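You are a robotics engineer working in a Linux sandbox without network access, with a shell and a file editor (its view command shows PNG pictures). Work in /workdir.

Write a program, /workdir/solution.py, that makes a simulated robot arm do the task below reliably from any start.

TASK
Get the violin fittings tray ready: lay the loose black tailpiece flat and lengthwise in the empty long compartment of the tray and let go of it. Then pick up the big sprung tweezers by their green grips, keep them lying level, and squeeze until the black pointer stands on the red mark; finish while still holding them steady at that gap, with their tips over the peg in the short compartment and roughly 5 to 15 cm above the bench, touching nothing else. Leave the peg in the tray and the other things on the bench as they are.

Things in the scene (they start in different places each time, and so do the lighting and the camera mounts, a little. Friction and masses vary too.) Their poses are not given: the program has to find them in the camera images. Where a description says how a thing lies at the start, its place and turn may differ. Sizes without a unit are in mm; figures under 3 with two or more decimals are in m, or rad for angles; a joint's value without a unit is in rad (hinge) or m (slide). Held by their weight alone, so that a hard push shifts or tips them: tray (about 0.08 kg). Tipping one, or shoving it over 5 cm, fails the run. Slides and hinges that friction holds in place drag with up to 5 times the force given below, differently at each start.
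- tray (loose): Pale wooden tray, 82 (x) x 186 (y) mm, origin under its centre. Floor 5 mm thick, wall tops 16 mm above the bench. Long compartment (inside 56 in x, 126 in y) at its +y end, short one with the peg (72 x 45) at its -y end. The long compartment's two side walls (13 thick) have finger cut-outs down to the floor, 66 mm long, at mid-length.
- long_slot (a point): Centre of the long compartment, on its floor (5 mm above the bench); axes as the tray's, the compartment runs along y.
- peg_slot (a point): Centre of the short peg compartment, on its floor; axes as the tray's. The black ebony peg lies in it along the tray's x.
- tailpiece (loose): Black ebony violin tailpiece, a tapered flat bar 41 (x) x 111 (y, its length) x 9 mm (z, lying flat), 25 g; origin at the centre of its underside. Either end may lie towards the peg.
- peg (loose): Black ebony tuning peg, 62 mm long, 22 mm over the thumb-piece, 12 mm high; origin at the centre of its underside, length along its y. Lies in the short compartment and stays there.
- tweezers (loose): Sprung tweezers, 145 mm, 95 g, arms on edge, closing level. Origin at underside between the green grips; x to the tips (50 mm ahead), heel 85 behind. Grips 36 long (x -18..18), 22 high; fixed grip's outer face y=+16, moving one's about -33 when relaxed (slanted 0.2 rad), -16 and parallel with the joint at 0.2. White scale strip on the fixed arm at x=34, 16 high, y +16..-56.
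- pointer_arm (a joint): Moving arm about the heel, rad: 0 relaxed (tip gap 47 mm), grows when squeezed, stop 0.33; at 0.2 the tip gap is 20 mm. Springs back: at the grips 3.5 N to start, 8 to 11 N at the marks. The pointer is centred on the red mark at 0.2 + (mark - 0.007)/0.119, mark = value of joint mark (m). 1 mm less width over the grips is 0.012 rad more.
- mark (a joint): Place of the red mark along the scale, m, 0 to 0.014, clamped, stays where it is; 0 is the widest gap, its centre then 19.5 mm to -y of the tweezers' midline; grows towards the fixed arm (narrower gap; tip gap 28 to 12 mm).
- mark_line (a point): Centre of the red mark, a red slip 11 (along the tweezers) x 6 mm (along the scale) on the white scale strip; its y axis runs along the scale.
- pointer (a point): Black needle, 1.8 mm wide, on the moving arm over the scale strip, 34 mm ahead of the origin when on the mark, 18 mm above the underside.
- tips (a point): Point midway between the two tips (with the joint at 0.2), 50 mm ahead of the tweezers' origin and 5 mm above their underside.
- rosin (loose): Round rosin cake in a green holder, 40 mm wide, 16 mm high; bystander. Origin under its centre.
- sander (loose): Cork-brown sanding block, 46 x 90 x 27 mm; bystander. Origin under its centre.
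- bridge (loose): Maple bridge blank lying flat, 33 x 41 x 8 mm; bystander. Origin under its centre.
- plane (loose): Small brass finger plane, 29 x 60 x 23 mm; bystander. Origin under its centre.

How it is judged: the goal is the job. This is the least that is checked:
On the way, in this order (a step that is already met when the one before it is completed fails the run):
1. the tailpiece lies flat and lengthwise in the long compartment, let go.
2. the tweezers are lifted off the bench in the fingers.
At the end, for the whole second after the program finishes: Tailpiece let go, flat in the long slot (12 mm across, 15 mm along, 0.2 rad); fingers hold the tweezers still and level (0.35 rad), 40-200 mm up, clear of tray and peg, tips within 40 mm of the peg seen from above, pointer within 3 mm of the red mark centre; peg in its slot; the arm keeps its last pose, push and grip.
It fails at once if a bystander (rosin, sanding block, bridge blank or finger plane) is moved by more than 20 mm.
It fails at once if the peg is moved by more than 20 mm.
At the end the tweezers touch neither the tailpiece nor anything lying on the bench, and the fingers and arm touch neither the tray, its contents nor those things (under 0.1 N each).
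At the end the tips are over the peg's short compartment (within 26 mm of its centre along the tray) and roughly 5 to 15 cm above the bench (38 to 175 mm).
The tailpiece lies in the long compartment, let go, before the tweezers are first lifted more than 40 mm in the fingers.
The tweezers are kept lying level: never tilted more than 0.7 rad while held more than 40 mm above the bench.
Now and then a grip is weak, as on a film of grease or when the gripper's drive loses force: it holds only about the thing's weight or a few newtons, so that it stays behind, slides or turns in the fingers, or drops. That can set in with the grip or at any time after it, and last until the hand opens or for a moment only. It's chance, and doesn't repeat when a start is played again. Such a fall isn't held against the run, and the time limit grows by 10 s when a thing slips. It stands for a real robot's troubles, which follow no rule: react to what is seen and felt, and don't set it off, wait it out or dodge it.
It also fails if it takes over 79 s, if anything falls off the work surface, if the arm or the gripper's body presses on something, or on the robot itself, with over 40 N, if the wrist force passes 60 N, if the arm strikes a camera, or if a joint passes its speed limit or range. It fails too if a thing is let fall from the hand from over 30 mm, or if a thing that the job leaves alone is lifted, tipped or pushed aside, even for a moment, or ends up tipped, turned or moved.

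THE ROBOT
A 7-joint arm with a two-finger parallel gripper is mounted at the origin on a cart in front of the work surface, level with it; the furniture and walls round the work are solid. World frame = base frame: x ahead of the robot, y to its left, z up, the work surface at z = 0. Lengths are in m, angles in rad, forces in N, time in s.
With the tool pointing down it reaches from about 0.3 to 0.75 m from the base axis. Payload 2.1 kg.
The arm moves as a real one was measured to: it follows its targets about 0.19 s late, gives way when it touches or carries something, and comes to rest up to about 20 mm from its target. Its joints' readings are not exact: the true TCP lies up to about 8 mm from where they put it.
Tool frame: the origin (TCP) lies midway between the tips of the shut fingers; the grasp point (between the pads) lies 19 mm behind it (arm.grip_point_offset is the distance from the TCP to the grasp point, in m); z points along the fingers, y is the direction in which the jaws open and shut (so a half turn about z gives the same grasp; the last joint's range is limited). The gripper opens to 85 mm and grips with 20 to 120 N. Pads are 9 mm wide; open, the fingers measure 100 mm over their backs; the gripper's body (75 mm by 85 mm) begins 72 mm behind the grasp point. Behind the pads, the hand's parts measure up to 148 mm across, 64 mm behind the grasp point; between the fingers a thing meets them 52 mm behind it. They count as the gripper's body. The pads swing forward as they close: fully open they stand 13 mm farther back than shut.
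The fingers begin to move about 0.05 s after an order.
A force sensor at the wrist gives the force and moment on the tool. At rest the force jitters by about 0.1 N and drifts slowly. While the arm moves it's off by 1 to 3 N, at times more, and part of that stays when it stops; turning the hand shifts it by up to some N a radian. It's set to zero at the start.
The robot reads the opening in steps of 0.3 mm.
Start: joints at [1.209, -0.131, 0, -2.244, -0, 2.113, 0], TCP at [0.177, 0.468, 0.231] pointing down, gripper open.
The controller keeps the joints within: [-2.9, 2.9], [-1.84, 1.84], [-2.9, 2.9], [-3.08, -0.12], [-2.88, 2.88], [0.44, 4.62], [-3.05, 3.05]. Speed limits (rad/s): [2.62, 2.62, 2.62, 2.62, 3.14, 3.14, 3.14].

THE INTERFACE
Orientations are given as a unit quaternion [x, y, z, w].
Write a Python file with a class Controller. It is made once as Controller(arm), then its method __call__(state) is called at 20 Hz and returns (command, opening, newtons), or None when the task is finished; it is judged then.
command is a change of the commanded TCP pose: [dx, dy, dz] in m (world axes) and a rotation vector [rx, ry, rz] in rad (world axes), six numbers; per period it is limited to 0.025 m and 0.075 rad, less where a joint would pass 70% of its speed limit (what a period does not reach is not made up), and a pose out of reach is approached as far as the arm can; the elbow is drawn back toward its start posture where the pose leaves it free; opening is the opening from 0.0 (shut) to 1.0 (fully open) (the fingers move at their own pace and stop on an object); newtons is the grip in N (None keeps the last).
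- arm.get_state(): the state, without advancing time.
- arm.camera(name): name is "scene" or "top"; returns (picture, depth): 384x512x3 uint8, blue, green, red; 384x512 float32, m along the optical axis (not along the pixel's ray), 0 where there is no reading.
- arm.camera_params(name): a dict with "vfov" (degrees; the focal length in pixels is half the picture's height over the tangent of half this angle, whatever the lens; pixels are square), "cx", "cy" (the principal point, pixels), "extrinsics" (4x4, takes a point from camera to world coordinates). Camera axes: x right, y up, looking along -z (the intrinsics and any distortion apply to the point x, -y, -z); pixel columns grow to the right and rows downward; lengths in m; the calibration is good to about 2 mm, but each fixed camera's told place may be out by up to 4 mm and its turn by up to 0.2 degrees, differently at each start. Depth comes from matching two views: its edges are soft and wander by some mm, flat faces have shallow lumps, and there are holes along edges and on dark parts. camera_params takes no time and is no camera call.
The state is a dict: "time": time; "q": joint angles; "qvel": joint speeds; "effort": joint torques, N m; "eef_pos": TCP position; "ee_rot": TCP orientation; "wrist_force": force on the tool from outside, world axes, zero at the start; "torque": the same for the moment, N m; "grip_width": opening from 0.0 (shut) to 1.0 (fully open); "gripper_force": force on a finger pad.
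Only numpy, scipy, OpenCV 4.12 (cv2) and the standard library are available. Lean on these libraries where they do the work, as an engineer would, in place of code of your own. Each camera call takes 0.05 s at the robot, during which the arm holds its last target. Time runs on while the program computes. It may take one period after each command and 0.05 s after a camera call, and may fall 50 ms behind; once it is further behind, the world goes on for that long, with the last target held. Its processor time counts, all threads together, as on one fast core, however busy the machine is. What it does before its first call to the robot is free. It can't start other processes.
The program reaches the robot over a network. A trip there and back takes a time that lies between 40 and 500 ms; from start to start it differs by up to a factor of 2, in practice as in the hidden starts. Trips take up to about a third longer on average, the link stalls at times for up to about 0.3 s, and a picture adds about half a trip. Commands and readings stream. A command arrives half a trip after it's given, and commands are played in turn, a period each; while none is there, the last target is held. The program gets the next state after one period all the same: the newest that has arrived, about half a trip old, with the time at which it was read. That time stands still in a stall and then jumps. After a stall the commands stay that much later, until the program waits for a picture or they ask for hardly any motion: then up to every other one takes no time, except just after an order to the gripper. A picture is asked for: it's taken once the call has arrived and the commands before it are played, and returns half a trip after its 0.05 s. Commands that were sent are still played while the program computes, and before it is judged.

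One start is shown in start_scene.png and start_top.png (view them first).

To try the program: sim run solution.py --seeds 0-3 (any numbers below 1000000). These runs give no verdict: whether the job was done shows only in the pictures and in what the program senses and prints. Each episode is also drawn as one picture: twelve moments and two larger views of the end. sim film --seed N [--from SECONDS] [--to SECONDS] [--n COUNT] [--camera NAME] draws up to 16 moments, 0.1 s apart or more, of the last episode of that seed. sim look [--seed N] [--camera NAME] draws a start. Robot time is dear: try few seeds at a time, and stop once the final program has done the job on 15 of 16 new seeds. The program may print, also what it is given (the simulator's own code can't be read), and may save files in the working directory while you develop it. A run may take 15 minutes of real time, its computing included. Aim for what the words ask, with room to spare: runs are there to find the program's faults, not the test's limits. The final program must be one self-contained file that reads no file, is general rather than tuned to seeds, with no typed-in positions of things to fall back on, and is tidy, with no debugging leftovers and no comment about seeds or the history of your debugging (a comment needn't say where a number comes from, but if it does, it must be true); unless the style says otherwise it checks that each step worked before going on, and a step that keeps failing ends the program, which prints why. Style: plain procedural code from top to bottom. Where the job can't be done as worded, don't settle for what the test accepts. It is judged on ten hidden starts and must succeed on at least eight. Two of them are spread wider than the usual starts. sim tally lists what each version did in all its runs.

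View /workdir/start_scene.png

View /workdir/start_top.png

```bash
cd /workdir; ls -la; sim --help; sim run --help; sim look --help; sim film --help; nproc; python3 -V
```

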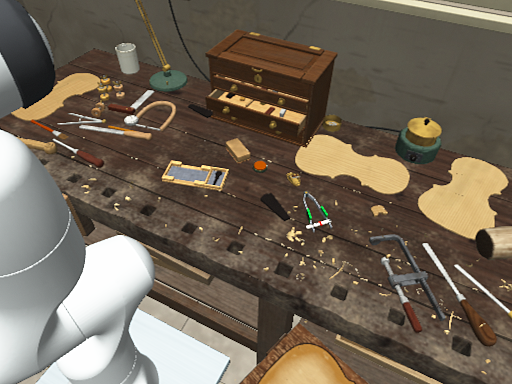

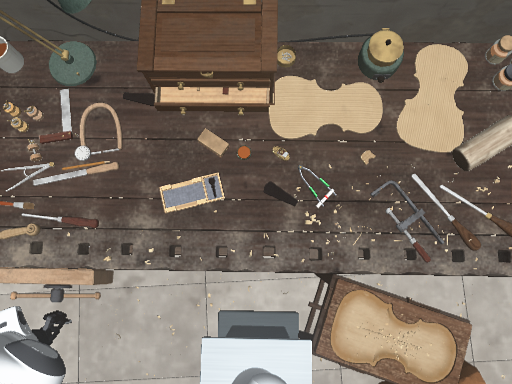

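```text
total 616
drwxr-xr-x  3 agent agent   4096 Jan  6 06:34 .
drwxr-xr-x 23 root  root    4096 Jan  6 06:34 ..
drwxr-xr-x  2 agent agent   4096 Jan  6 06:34 pics
-rw-r--r--  1 agent agent 319646 Jan  1  1970 start_scene.png
-rw-r--r--  1 agent agent 292719 Jan  1  1970 start_top.png
usage: sim [-h] {run,look,film,tally} ...

positional arguments:
  {run,look,film,tally}

options:
  -h, --help            show this help message and exit
usage: sim run [-h] [--seeds SEEDS] [--film] program

positional arguments:
  program

options:
  -h, --help     show this help message and exit
  --seeds SEEDS
  --film
usage: sim look [-h] [--seed SEED] [--camera CAMERA]

options:
  -h, --help       show this help message and exit
  --seed SEED
  --camera CAMERA
usage: sim film [-h] [--seed SEED] [--from START] [--to STOP] [--n N]
                [--camera CAMERA]

options:
  -h, --help       show this help message and exit
  --seed SEED
  --from START
  --to STOP
  --n N
  --camera CAMERA
4
Python 3.13.15
```

```bash
cd /workdir; mkdir -p d; cat > probe.py <<'E'
import numpy as np, pickle, time, os
class Controller:
    def __init__(s, arm):
        s.arm=arm
        out={}
        print([a for a in dir(arm) if not a.startswith('_')], arm.grip_point_offset)
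        for n in ('top','scene'):
            out[n+'_p']=arm.camera_params(n)
            out[n]=[]
            for k in range(3):
                t=arm.get_state()['time']
                out[n].append(arm.camera(n))
                print(n,t,arm.get_state()['time'])
        print(arm.get_state(), out['top_p'], out['scene_p'])
        i=len(os.listdir('/workdir/d'))
        pickle.dump(out,open('/workdir/d/p%d_%d.pkl'%(i,os.getpid()),'wb'))
    def __call__(s,st): return None
E
sim run probe.py --seeds 0-1; ls d pics; pip list 2>/dev/null
```

```text
seed 0: ran (3.35 s)
  peaks (forces smoothed over 0.04 s; joint_speed as a share of its limit): {'wrist_N': 0.03, 'joint_speed': 0.0}
  printed:
    ['Unreachable', 'camera', 'camera_params', 'get_state', 'grip_point_offset'] 0.0187
    top 0.0 0.25
    top 0.25 0.5917
    top 0.5917 0.9333
    scene 0.9333 1.275
    scene 1.275 1.6167
    scene 1.6167 1.9583
    {'time': 1.9583, 'q': array([ 1.20899193e+00, -1.23935752e-01,  5.31144706e-06, -2.24279994e+00,
            7.54129655e-06,  2.11258052e+00,  6.62389853e-06]), 'qvel': array([-0.00126171,  0.00014541,  0.00104751, -0.00263389, -0.00017191,
           -0.00068612,  0.00145107]), 'effort': array([ 1.70178231e-04, -2.74431573e+01, -1.36163039e-01,  2.36492451e+01,
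            6.81406642e-01,  2.52930188e+00, -7.40655764e-02]), 'eef_pos': array([0.17686018, 0.46732181, 0.22813915]), 'ee_rot': array([ 0.82278611,  0.56834246, -0.00258669,  0.00178328]), 'wrist_force': array([ 0.04598092, -0.16436989, -0.01883599]), 'torque': array([-1.28951574e-02, -6.32915130e-05, -3.42856282e-03]), 'gripper_force': 0.0, 'grip_width': 0.9992974238875878} {'vfov': 46.43058532882377, 'cx': 250.3783968812344, 'cy': 194.7019647507141, 'extrinsics': array([[ 0.00400719,  0.98269752, -0.18517429,  0.32922131],
           [-0.99998881,  0.00440325,  0.00172765,  0.0244242 ],
           [ 0.00251313,  0.1851653 ,  0.98270418,  1.33678099],
           [ 0.        ,  0.        ,  0.        ,  1.        ]])} {'vfov': 52.74598995035461, 'cx': 255.94117041111286, 'cy': 189.76698248964547, 'extrinsics': array([[ 0.43397893,  0.64734763, -0.62658067, -0.12368368],
           [-0.90063049,  0.29400729, -0.32003818, -0.3499501 ],
           [-0.02295667,  0.70320748,  0.71061398,  0.80159205],
           [ 0.        ,  0.        ,  0.        ,  1.        ]])}
seed 1: ran (4.27 s)
  peaks (forces smoothed over 0.04 s; joint_speed as a share of its limit): {'wrist_N': 0.03, 'joint_speed': 0.0}
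  printed:
    ['Unreachable', 'camera', 'camera_params', 'get_state', 'grip_point_offset'] 0.0187
    top 0.0 0.3417
    top 0.3417 0.8417
    top 0.8417 1.3417
    scene 1.3417 1.8333
    scene 1.8333 2.325
    scene 2.325 2.8167
    {'time': 2.8167, 'q': array([ 1.20899604e+00, -1.23934744e-01,  1.33280592e-05, -2.24279502e+00,
            4.24654043e-06,  2.11260218e+00,  4.27656680e-06]), 'qvel': array([ 8.05070871e-05,  2.06230724e-03,  3.08131726e-03, -5.18169604e-04,
            1.31823568e-03,  1.43251751e-03,  1.05957867e-03]), 'effort': array([ 1.31451493e-02, -2.74359546e+01, -1.32723562e-01,  2.36446045e+01,
            6.89078368e-01,  2.54174627e+00, -7.74720484e-02]), 'eef_pos': array([0.17685829, 0.46733159, 0.22814276]), 'ee_rot': array([ 0.82278156,  0.56834912, -0.00257508,  0.00177759]), 'wrist_force': array([-0.27309604, -0.04502582,  0.12122621]), 'torque': array([-0.00485887,  0.00024084,  0.00990689]), 'gripper_force': 0.0, 'grip_width': 0.9992974238875878} {'vfov': 46.43058532882377, 'cx': 250.3783968812344, 'cy': 194.7019647507141, 'extrinsics': array([[-0.01914794,  0.98679666, -0.16082822,  0.33147109],
           [-0.99980447, -0.01810412,  0.00795329,  0.01297864],
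           [ 0.00493663,  0.16094906,  0.98695037,  1.33388523],
           [ 0.        ,  0.        ,  0.        ,  1.        ]])} {'vfov': 52.74598995035461, 'cx': 255.94117041111286, 'cy': 189.76698248964547, 'extrinsics': array([[ 0.45014022,  0.6286119 , -0.63420885, -0.1083778 ],
           [-0.89295163,  0.31422317, -0.32233706, -0.33214945],
           [-0.0033418 ,  0.7114147 ,  0.70276451,  0.80617661],
           [ 0.        ,  0.        ,  0.        ,  1.        ]])}
2 run
d:
p0_863.pkl
p1_864.pkl

pics:
```

```bash
cd /workdir; cat > v.py <<'E'
import pickle,cv2,numpy as np,glob
rows=[]
for f in sorted(glob.glob('d/p*.pkl')):
    o=pickle.load(open(f,'rb'))
    for n,(x,y) in (('top',(140,110)),('scene',(140,120))):
        im,d=o[n][0]
        a=cv2.resize(im[y:y+130,x:x+240],None,fx=6,fy=6,interpolation=cv2.INTER_CUBIC)
        p=o[n+'_p'];E=np.array(p['extrinsics']);fo=192/np.tan(np.radians(p['vfov']/2))
        v,u=np.mgrid[:384,:512]
        P=np.stack([(u-p['cx'])/fo*d,-(v-p['cy'])/fo*d,-d],-1)@E[:3,:3].T+E[:3,3]
        z=cv2.applyColorMap(np.clip((P[...,2]+.01)/.04*255,0,255).astype('u1'),cv2.COLORMAP_JET);z[d==0]=0
        b=cv2.resize(z[y:y+130,x:x+240],None,fx=6,fy=6,interpolation=cv2.INTER_NEAREST)
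        cv2.imwrite(f'pics/{f[2:4]}_{n}.png',np.vstack([a,b]))
        print(np.std(im.astype(float)-o[n][1][0]), np.median(abs(d-o[n][1][1])))
E
python3 v.py; sim look --seed 2; sim look --seed 3 --camera top; ls pics
```

View /workdir/pics/p0_top.png

View /workdir/pics/p0_scene.png

```text
0.7909885575689536 0.00358665
1.0060004630662487 0.002492547
0.824744243636695 0.0036178231
1.2044682594750824 0.0024777502
picture: /workdir/pics/look_1.png
picture: /workdir/pics/look_2.png
look_1.png
look_2.png
p0_scene.png
p0_top.png
p1_scene.png
p1_top.png
```

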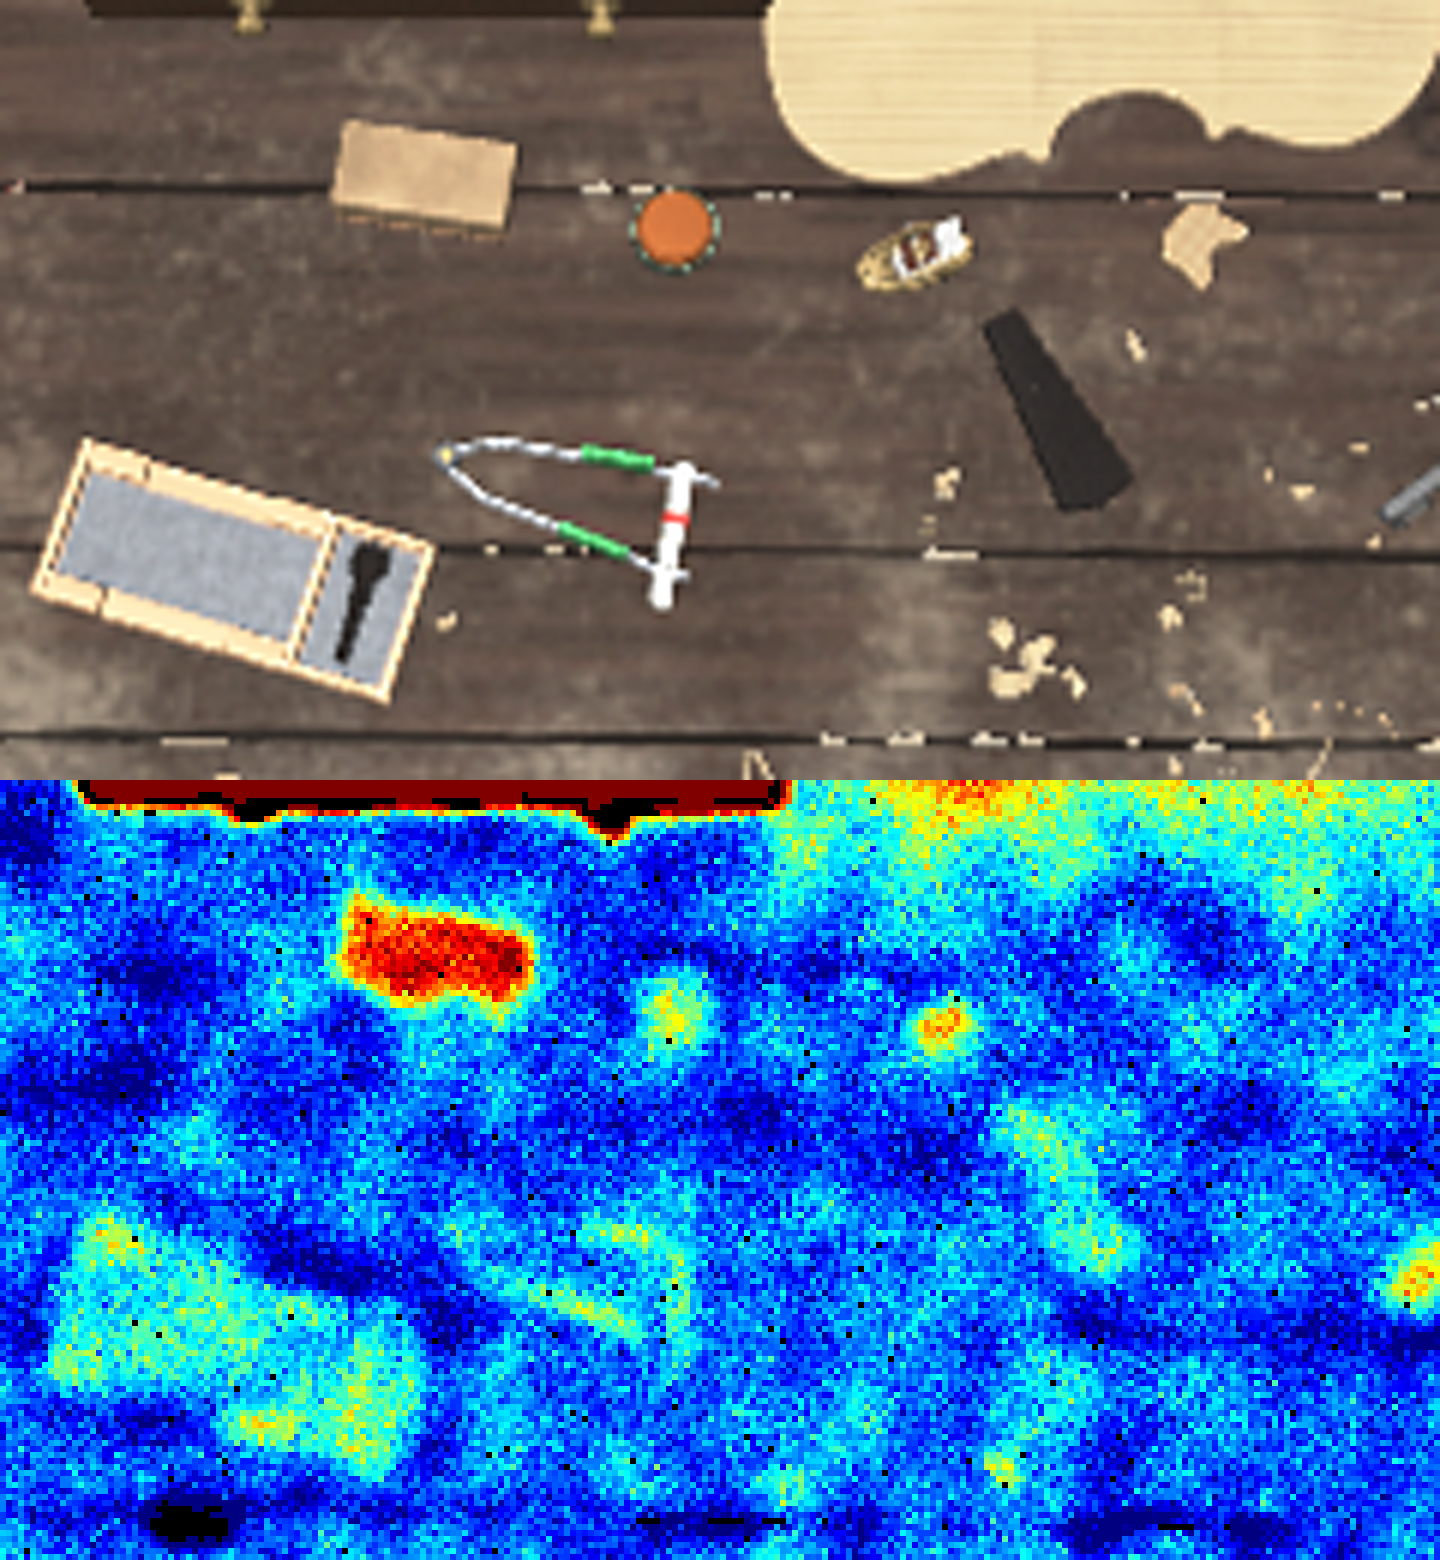

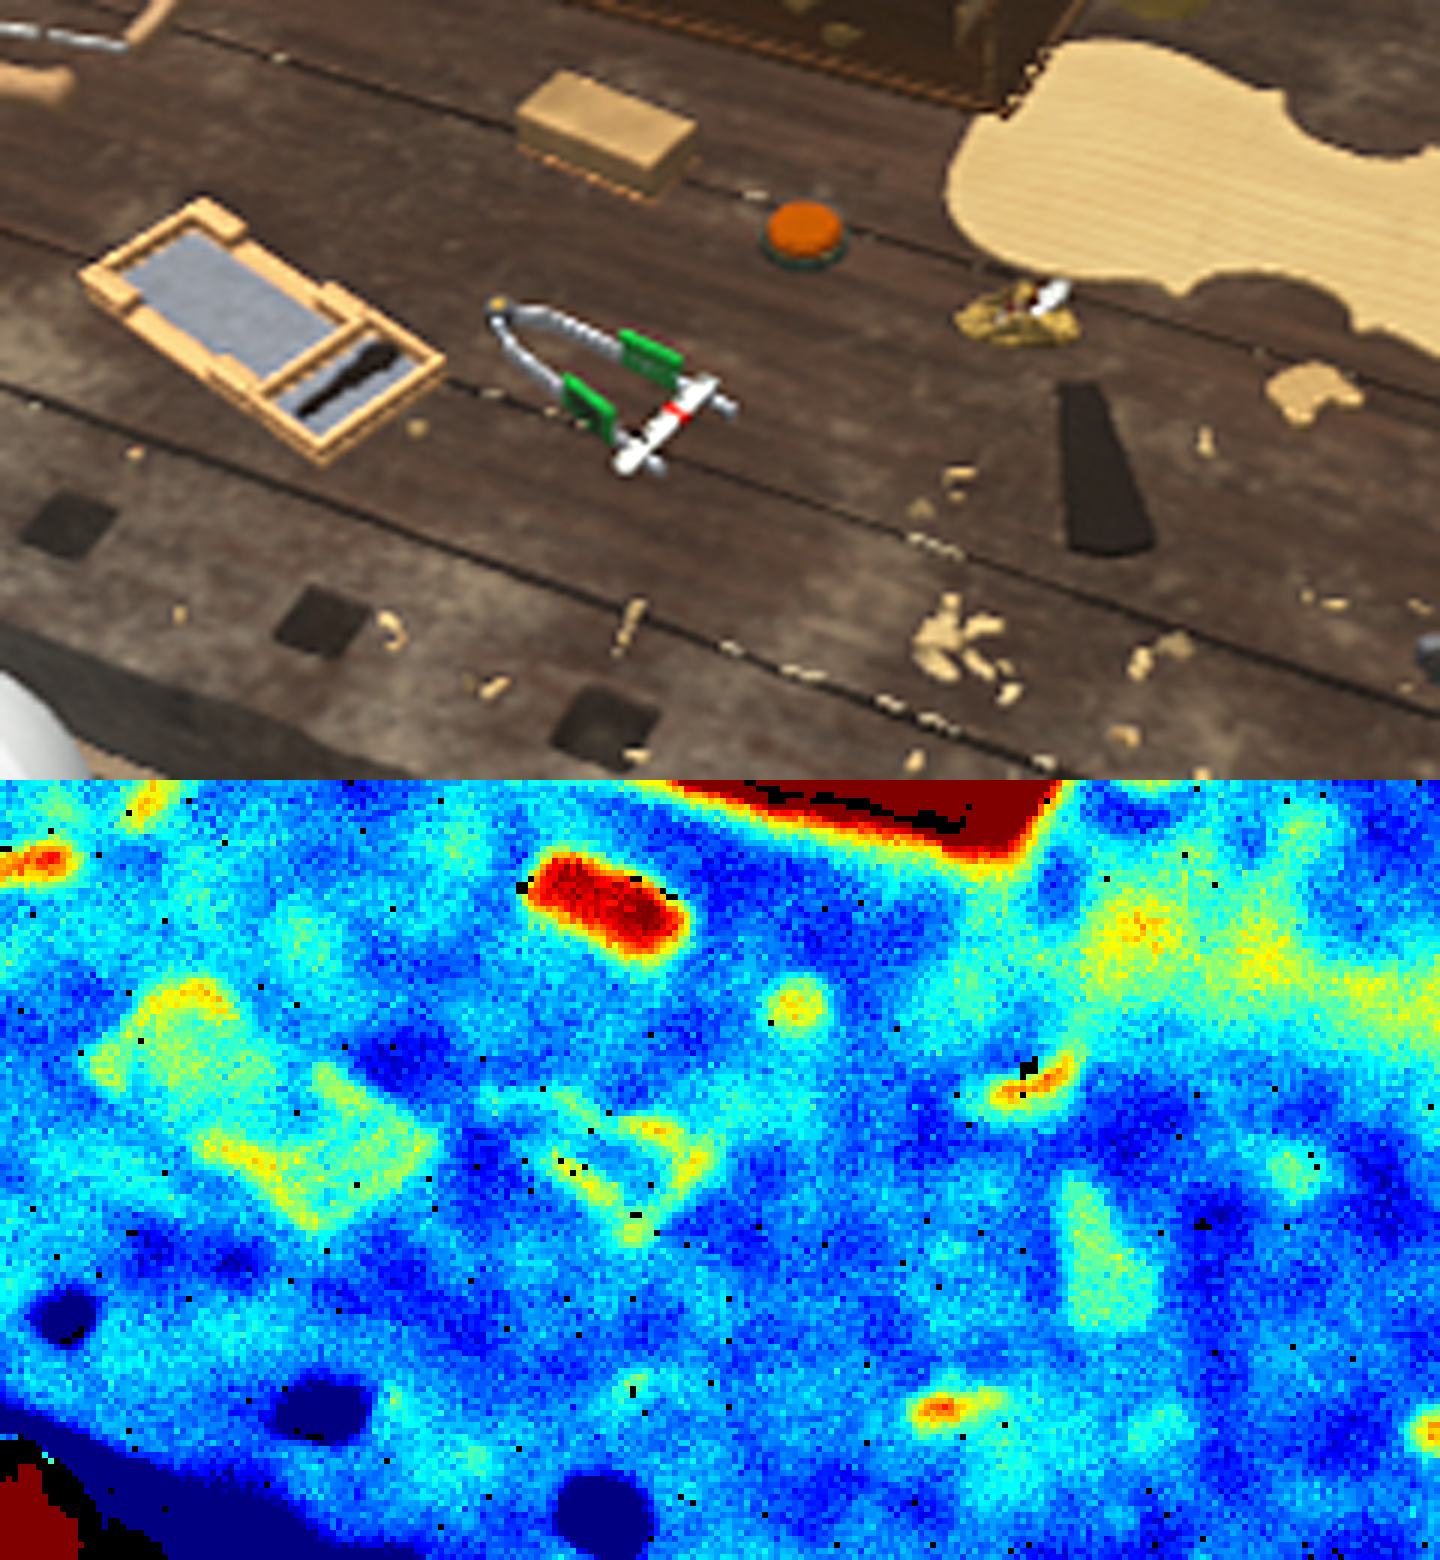

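View /workdir/pics/look_1.png

View /workdir/pics/look_2.png

View /workdir/pics/p1_top.png

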